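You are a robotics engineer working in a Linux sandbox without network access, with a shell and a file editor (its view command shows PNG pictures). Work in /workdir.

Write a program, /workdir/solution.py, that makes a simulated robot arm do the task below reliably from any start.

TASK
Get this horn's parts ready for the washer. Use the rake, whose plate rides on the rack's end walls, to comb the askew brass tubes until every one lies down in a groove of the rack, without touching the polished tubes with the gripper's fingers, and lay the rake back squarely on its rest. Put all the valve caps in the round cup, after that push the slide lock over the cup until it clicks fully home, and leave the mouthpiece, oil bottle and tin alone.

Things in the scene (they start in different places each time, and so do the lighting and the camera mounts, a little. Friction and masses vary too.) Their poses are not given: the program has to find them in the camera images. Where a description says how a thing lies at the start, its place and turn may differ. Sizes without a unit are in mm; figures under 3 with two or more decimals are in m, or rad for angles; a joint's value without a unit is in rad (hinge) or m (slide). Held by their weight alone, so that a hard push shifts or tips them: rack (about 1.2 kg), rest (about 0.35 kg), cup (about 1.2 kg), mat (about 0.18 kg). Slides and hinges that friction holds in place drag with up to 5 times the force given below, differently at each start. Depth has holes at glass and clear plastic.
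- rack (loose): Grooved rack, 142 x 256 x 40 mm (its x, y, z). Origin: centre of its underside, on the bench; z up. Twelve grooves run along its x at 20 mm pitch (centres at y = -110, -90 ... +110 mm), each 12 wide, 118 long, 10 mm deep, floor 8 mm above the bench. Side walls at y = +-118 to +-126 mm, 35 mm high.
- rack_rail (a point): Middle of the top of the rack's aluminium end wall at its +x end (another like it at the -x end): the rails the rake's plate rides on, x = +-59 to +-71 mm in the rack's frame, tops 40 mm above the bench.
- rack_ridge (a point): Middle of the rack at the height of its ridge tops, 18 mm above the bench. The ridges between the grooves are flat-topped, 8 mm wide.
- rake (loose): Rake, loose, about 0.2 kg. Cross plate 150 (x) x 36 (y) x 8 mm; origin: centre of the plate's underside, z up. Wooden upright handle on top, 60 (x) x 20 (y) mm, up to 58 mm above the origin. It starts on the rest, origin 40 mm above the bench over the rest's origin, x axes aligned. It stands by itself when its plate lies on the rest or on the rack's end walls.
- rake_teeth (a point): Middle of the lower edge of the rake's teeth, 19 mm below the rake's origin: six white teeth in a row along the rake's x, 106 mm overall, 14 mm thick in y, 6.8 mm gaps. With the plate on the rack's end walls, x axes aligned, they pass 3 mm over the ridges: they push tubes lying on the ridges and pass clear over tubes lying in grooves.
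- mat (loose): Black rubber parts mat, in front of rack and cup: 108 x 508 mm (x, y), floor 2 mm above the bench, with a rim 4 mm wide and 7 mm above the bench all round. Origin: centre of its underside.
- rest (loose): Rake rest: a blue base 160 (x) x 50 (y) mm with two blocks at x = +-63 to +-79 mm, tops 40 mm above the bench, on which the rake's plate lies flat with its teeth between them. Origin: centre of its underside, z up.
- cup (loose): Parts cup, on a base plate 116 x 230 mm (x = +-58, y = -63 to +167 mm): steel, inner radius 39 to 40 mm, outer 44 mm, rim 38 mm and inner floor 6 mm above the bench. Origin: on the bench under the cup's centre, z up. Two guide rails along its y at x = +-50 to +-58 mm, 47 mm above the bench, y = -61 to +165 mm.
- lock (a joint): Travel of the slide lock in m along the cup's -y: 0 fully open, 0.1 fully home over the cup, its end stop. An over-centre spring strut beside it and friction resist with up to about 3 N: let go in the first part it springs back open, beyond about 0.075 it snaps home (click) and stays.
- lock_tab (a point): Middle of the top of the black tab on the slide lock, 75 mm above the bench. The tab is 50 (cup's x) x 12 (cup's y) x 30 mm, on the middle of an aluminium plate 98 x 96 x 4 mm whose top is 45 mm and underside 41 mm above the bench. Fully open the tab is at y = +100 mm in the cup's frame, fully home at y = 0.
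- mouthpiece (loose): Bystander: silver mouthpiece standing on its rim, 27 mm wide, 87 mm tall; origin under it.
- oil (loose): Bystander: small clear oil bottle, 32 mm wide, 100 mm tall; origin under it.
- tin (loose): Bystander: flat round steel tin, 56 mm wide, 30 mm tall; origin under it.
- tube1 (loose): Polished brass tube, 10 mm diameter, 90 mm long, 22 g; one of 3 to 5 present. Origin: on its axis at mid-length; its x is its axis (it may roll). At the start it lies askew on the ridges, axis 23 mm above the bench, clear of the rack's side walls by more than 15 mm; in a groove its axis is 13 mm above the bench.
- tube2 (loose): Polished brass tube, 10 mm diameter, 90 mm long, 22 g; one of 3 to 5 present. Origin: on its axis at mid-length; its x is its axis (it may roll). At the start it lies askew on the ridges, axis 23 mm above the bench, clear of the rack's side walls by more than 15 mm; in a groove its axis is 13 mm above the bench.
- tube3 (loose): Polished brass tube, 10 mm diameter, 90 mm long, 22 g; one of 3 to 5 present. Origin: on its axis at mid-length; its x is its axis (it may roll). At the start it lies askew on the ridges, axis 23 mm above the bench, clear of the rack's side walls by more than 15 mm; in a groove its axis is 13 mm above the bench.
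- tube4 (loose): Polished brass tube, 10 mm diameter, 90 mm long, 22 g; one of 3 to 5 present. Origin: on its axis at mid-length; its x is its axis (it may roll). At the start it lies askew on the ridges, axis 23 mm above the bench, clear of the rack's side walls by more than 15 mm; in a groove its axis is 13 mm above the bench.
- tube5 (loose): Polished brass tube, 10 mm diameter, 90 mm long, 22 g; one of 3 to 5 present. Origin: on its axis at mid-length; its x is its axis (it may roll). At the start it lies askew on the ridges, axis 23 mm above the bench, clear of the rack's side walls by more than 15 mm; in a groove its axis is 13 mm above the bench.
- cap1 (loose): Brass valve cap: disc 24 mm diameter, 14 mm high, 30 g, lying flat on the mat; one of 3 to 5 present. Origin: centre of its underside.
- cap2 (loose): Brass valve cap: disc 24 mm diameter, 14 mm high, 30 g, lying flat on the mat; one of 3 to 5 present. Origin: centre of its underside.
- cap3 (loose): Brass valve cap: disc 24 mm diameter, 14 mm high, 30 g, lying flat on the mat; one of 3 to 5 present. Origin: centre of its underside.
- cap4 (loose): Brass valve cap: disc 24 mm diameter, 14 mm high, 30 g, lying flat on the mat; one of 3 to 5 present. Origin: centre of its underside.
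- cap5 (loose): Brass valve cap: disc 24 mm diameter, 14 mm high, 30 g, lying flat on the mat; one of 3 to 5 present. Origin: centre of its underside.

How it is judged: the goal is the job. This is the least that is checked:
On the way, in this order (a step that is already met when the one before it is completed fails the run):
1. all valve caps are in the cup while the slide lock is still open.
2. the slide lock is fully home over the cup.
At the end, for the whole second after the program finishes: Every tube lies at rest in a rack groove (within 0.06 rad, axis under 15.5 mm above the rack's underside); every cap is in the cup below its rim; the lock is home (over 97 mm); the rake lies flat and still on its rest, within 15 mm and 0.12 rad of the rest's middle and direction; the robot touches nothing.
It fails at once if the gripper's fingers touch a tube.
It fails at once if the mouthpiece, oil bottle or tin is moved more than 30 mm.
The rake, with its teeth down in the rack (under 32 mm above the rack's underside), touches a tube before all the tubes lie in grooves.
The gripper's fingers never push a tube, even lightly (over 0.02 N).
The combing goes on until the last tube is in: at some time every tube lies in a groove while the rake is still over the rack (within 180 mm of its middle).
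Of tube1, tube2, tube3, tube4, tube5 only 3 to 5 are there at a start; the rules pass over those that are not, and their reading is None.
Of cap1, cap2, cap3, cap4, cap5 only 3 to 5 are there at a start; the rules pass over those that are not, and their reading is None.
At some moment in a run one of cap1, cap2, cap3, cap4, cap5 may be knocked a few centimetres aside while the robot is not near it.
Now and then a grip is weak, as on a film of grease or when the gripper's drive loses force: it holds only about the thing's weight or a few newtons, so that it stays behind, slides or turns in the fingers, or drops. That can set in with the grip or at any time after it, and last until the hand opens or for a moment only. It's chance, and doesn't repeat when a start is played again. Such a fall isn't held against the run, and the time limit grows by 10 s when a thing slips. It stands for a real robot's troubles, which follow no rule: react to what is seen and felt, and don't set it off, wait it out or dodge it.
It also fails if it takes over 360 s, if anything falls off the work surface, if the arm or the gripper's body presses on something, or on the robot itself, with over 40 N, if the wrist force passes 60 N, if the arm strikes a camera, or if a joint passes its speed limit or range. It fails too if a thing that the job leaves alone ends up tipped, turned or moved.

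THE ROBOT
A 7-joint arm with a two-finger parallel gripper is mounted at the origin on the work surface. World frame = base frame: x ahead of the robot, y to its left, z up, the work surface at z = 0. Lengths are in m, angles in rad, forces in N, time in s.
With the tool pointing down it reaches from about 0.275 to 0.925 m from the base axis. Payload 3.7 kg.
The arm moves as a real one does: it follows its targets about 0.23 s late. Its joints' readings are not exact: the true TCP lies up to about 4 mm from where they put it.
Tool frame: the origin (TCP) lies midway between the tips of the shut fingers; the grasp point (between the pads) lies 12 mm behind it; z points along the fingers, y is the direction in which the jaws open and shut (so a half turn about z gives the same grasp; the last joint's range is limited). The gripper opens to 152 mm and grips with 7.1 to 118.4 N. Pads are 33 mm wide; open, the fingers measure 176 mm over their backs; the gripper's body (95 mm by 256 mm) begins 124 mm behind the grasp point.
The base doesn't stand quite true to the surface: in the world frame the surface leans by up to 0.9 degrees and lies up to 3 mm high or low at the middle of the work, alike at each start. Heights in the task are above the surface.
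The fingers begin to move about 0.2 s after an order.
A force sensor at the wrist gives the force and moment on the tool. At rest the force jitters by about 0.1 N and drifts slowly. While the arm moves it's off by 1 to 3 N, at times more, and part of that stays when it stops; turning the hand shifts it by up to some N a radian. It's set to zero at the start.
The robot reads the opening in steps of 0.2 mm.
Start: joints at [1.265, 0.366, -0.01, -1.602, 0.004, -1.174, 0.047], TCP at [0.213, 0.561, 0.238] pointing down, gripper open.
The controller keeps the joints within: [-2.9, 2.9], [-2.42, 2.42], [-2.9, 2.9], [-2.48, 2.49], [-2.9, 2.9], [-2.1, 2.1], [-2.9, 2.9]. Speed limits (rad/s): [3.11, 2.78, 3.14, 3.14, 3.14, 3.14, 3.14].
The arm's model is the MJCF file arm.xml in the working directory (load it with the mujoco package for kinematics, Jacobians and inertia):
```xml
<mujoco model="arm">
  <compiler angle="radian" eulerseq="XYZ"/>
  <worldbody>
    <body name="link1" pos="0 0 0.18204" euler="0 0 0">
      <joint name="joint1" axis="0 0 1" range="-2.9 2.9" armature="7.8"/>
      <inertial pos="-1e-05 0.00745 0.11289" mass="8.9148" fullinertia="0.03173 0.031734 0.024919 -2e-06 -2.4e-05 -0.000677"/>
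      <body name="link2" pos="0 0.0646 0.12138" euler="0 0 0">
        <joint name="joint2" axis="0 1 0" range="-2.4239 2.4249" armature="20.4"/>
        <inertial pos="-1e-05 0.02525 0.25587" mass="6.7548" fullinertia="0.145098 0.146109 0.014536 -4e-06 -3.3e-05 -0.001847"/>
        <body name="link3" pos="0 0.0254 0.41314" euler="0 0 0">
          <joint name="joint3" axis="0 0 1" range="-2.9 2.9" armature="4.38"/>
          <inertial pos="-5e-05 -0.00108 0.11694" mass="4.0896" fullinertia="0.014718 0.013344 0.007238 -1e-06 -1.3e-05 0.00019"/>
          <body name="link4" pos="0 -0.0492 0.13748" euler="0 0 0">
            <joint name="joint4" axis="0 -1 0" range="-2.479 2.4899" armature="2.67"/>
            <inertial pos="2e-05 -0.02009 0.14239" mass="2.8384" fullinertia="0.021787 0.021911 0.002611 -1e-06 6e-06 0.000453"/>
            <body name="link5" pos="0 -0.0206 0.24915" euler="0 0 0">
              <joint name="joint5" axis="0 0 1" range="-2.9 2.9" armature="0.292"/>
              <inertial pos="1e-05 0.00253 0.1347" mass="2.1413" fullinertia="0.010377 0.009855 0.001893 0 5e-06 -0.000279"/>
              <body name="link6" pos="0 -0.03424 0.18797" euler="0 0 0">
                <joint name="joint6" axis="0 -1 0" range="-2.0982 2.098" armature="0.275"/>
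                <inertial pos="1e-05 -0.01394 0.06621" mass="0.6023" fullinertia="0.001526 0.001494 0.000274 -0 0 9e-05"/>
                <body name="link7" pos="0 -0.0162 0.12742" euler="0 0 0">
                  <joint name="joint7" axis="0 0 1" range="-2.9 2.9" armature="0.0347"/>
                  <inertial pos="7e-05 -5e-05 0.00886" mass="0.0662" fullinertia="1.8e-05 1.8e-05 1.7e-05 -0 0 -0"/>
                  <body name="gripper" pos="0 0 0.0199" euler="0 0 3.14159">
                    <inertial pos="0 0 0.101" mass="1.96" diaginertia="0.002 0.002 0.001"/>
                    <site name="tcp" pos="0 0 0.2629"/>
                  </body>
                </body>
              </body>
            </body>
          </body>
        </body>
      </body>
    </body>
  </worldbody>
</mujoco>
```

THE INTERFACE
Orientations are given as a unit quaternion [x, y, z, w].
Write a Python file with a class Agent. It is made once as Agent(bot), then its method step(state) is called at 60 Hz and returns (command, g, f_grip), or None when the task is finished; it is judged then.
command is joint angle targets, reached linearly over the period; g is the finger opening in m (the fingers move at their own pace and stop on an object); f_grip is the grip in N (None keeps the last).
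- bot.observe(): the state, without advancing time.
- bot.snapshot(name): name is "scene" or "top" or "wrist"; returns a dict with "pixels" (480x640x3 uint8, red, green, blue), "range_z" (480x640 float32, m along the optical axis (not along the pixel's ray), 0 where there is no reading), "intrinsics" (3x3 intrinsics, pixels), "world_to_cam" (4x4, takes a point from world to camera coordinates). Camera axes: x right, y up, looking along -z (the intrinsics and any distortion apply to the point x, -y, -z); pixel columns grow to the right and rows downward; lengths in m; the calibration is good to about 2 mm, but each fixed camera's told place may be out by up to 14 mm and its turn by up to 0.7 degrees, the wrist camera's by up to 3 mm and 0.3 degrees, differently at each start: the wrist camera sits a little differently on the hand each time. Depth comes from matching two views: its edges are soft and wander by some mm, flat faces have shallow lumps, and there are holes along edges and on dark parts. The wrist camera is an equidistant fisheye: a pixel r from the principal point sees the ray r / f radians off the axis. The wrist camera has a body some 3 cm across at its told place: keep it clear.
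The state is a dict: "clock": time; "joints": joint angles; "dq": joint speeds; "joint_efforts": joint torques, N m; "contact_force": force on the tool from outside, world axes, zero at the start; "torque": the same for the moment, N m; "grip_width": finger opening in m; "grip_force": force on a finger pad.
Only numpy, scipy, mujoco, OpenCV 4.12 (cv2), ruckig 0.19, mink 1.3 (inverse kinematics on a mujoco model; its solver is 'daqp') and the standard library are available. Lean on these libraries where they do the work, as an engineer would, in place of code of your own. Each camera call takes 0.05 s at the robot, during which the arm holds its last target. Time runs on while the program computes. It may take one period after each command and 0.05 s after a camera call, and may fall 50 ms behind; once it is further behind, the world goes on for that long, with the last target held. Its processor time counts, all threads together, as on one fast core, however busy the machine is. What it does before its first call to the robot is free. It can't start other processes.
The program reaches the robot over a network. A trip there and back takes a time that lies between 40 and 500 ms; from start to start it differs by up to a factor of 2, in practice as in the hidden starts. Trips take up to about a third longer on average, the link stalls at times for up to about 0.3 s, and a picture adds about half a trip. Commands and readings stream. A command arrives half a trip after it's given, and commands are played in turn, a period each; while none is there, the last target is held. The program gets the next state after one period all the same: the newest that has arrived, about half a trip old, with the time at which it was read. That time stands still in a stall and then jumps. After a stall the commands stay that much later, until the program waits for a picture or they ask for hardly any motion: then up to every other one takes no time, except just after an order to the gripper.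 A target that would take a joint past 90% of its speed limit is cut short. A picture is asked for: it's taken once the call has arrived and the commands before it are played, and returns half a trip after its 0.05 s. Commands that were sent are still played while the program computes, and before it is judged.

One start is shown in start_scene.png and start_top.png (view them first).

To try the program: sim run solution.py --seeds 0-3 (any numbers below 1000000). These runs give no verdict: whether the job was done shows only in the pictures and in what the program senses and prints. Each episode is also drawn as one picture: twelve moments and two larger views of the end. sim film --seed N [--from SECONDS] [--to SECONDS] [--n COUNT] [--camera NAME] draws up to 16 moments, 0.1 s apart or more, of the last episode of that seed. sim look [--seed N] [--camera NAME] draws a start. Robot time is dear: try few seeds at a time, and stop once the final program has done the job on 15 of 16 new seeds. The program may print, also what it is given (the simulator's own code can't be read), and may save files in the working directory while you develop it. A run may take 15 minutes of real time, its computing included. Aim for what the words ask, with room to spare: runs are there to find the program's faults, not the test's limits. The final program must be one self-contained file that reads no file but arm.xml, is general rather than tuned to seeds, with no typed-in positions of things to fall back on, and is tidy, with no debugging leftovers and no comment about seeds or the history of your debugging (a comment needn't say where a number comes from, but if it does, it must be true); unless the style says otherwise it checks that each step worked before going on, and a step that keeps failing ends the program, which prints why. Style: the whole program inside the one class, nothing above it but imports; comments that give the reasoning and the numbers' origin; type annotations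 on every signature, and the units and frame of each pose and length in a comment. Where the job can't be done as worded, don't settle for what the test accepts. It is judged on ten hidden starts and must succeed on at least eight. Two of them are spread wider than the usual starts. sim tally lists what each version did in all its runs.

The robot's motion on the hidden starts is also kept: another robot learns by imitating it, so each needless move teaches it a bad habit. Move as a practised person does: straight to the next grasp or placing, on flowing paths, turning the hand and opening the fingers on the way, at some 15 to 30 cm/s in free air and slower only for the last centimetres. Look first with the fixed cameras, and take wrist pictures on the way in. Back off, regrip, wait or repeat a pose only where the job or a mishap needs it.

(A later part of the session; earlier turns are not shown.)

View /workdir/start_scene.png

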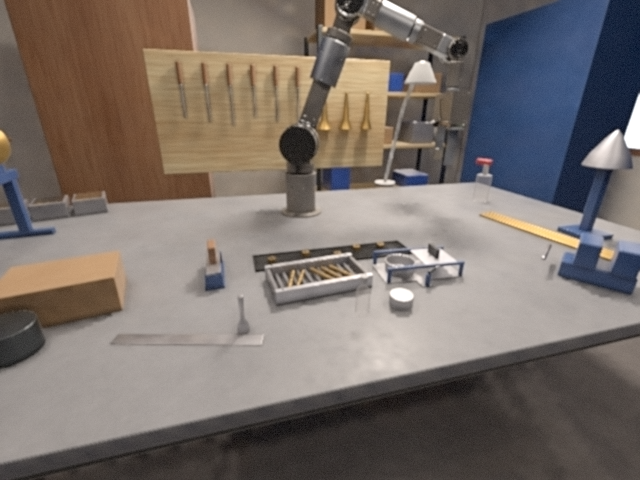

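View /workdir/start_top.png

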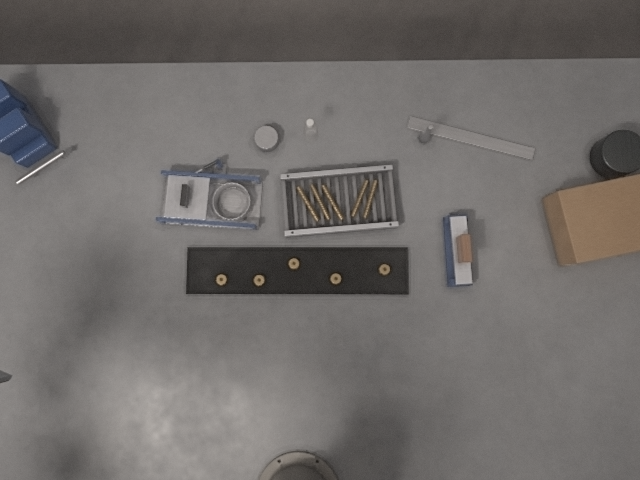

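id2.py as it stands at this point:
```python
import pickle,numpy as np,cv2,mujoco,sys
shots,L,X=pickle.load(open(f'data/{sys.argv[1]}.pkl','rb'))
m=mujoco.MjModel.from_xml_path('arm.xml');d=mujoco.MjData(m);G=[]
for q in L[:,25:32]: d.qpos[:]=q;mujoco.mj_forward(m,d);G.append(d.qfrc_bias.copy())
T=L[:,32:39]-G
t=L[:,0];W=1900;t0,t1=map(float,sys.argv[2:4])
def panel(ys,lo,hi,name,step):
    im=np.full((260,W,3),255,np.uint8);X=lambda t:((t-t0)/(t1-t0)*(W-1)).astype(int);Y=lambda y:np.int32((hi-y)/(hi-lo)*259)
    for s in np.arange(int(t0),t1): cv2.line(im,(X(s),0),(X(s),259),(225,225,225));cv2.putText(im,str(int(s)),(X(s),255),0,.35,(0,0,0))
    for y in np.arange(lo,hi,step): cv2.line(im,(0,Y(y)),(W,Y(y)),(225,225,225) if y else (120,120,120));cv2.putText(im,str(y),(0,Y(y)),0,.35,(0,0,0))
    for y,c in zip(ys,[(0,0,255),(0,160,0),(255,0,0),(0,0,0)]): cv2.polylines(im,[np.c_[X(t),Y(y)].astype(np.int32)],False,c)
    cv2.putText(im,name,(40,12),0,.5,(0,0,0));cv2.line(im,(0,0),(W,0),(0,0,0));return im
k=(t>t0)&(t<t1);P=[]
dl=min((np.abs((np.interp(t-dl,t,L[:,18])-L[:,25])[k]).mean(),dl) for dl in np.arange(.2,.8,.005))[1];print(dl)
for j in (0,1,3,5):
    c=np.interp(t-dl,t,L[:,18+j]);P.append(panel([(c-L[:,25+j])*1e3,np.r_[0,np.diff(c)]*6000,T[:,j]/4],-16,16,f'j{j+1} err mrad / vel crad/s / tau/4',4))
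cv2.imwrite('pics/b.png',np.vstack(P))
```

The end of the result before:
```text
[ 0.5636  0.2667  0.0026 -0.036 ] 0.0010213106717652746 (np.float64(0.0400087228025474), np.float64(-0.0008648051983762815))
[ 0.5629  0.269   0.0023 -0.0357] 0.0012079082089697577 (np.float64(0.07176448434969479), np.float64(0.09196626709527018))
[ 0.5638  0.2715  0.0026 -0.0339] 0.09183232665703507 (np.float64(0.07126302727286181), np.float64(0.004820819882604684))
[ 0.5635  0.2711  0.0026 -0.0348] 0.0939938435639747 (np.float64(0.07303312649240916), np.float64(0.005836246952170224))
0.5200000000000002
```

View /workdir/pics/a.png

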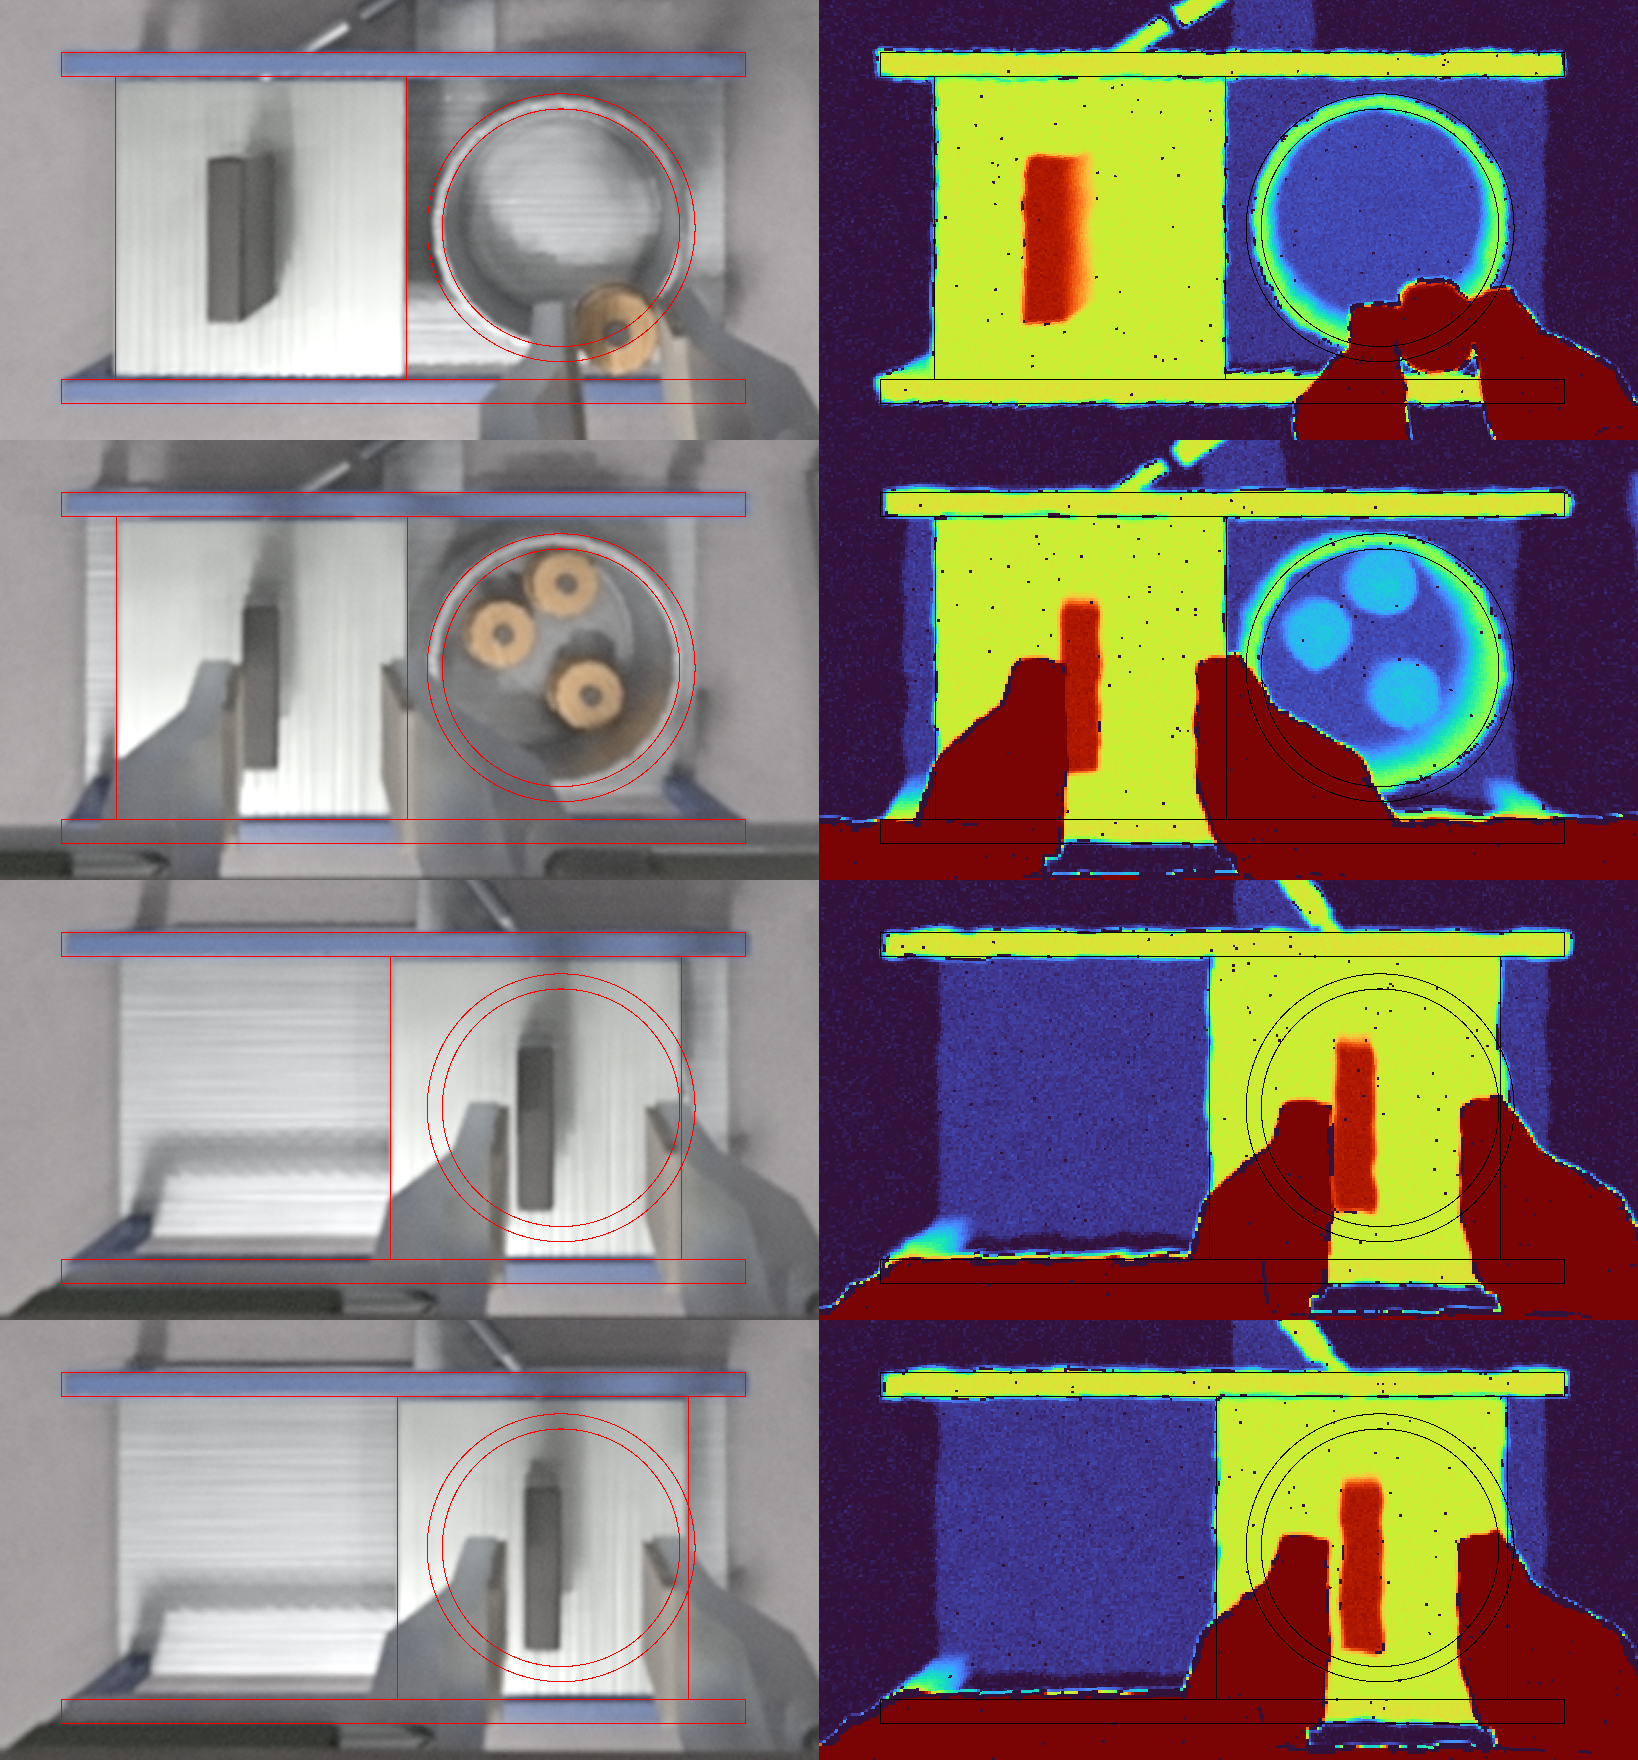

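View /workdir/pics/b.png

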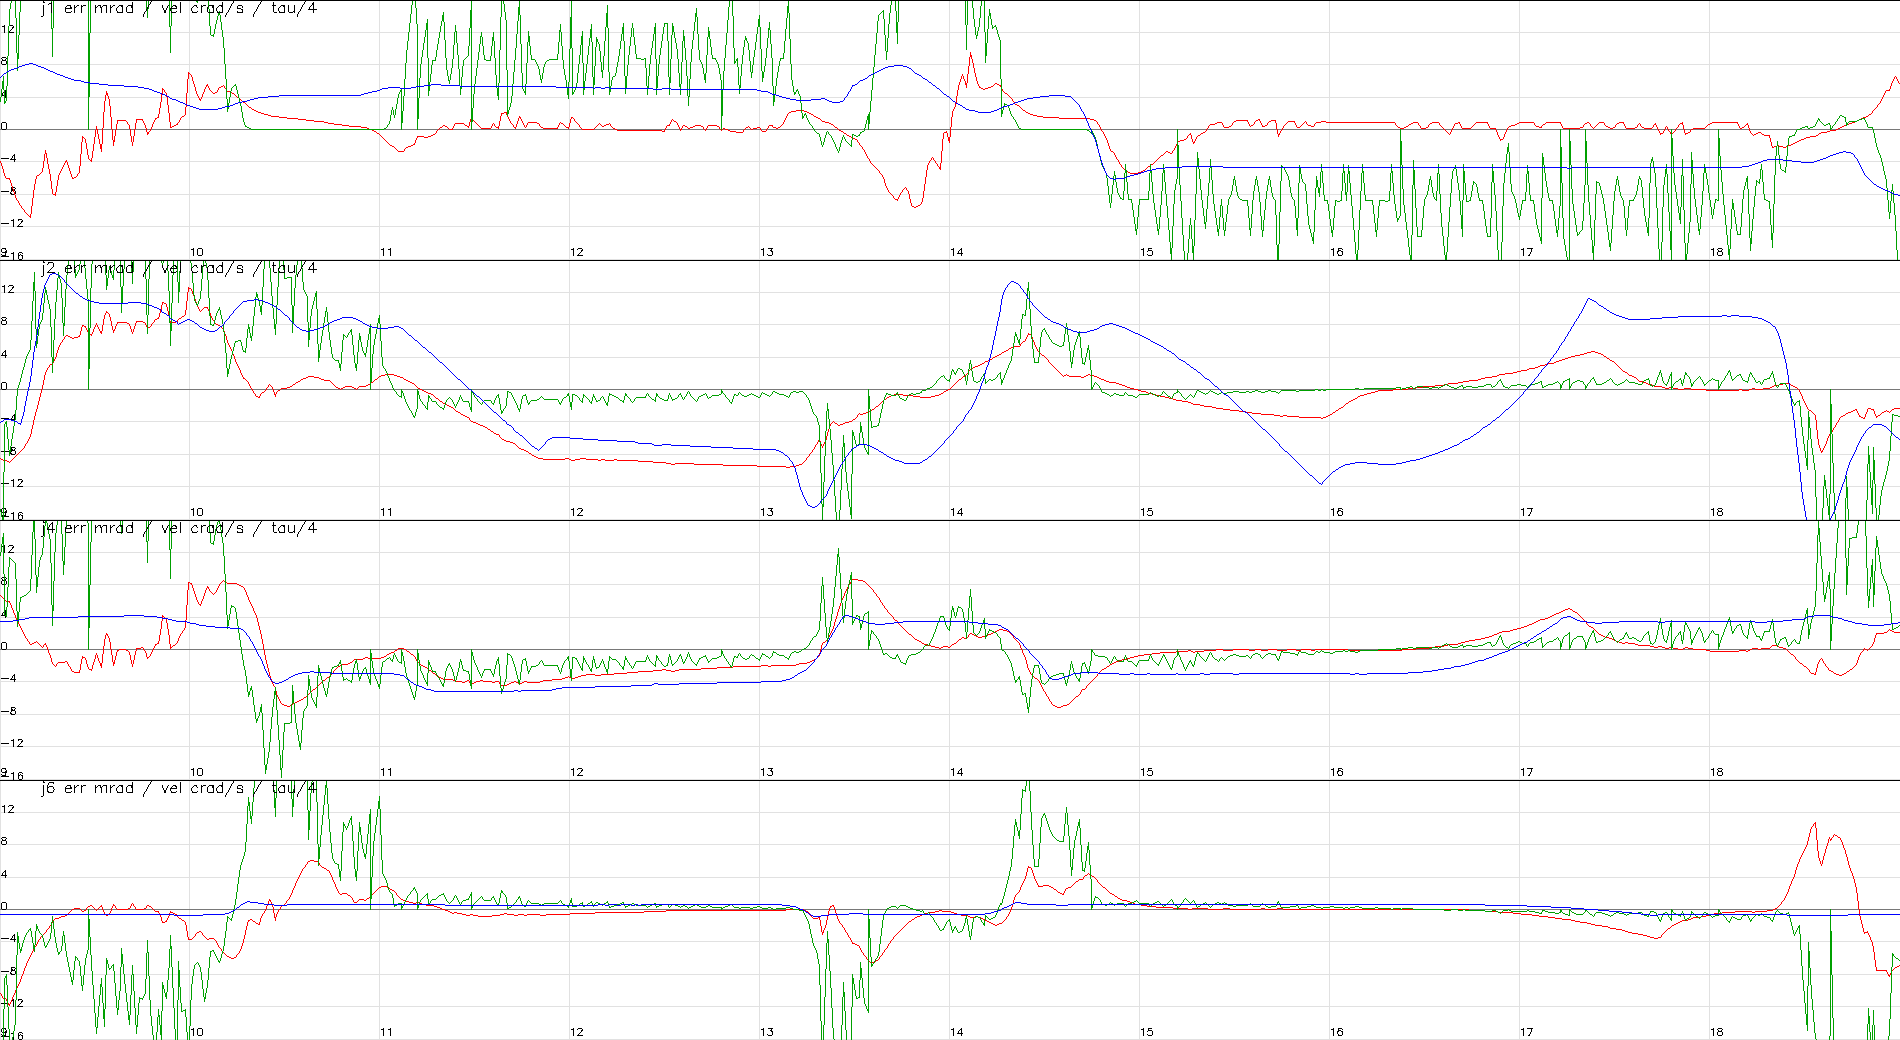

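```bash
cd /workdir; cat > id3.py <<'E'
import pickle,numpy as np,mujoco
from scipy.ndimage import label,uniform_filter1d as uf
np.set_printoptions(precision=3,suppress=True,linewidth=200)
m=mujoco.MjModel.from_xml_path('arm.xml');d=mujoco.MjData(m)
for f in ('16070114','16072484','16091975'):
    shots,L,X=pickle.load(open(f'data/{f}.pkl','rb'));G=[]
    for q in L[:,25:32]: d.qpos[:]=q;mujoco.mj_forward(m,d);G.append(d.qfrc_bias.copy())
    T=L[:,32:39]-G;t=L[:,0];free=np.linalg.norm(L[:,9:12],axis=1)<5
    dl=min((np.abs((np.interp(t-dl,t,L[:,18])-L[:,25])).mean(),dl) for dl in np.arange(.2,.8,.005))[1]
    for j in range(7):
        q=L[:,25+j];c=np.interp(t-dl,t,uf(L[:,18+j],9));e=c-q;v=uf(np.gradient(q),7)*60;vc=np.gradient(c)*60
        mv=free&(abs(v)>.02)&(abs(v)<.15)
        Fc=(np.median(T[mv&(v>0),j])-np.median(T[mv&(v<0),j]))/2 if mv.sum()>20 else np.nan
        lab,n=label(free&(abs(v)<.002)&(abs(vc)<.03)&(np.gradient(t)<.04));A=[];b=[]
        for i in range(1,n+1):
            k=np.flatnonzero(lab==i)
            if len(k)<20 or abs(e[k]).max()<.0015: continue
            I=np.cumsum(e[k])/60;A.append(np.c_[e[k]-e[k].mean(),I-I.mean()]);b.append(T[k,j]-T[k,j].mean())
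        if A:
            A=np.vstack(A);b=np.concatenate(b);p=np.linalg.lstsq(A,b,rcond=None)[0];print(f,j+1,'Fc %.2f'%Fc,'Kp,Ki',p,'play mrad %.1f tau %.2f'%(Fc/p[0]*1e3,p[0]/p[1]),len(b),'res %.2f'%(np.std(A@p-b)/np.std(b)))
        else: print(f,j+1,Fc)
E
python id3.py 2>/dev/null; python id2.py 16072484 51 60; python show.py 16091975 5 26; cp pics/b.png pics/c.png; python id2.py 16072484 51 60
```

View /workdir/pics/c.png

View /workdir/pics/b.png

```text
16070114 1 Fc 17.49 Kp,Ki [ 5522.768 -4902.446] play mrad 3.2 tau -1.13 278 res 0.56
16070114 2 Fc 36.96 Kp,Ki [ 7394.599 -1703.684] play mrad 5.0 tau -4.34 318 res 0.21
16070114 3 nan
16070114 4 Fc 13.31 Kp,Ki [2078.953 1093.198] play mrad 6.4 tau 1.90 172 res 0.72
16070114 5 Fc nan Kp,Ki [15458.017  2400.144] play mrad nan tau 6.44 31 res 0.30
16070114 6 Fc 2.50 Kp,Ki [1783.23  1964.186] play mrad 1.4 tau 0.91 47 res 0.40
16070114 7 Fc 0.79 Kp,Ki [290.899 325.742] play mrad 2.7 tau 0.89 93 res 0.28
16072484 1 Fc 18.01 Kp,Ki [6176.045 5739.856] play mrad 2.9 tau 1.08 340 res 0.51
16072484 2 Fc 34.67 Kp,Ki [7721.646 1741.1  ] play mrad 4.5 tau 4.43 349 res 0.45
16072484 3 Fc nan Kp,Ki [39436.07   4038.598] play mrad nan tau 9.76 76 res 0.54
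16072484 4 Fc 13.18 Kp,Ki [4095.507   92.125] play mrad 3.2 tau 44.46 300 res 0.53
16072484 5 Fc nan Kp,Ki [8981.175 2408.988] play mrad nan tau 3.73 83 res 0.36
16072484 6 Fc 2.52 Kp,Ki [1073.271 1049.954] play mrad 2.3 tau 1.02 118 res 0.11
16072484 7 Fc 0.79 Kp,Ki [476.358 172.327] play mrad 1.7 tau 2.76 50 res 0.19
16091975 1 Fc 17.94 Kp,Ki [2655.289 3578.554] play mrad 6.8 tau 0.74 517 res 0.42
16091975 2 Fc 37.12 Kp,Ki [ 2101.295 13898.912] play mrad 17.7 tau 0.15 341 res 0.45
16091975 3 nan
16091975 4 Fc 13.08 Kp,Ki [2349.504 5405.795] play mrad 5.6 tau 0.43 88 res 0.16
16091975 5 Fc nan Kp,Ki [31984.708  1858.881] play mrad nan tau 17.21 34 res 0.35
16091975 6 Fc 2.50 Kp,Ki [ 454.705 1575.752] play mrad 5.5 tau 0.29 124 res 0.13
16091975 7 Fc 0.80 Kp,Ki [495.705 341.273] play mrad 1.6 tau 1.45 158 res 0.21
0.6450000000000005
0.6450000000000005
```

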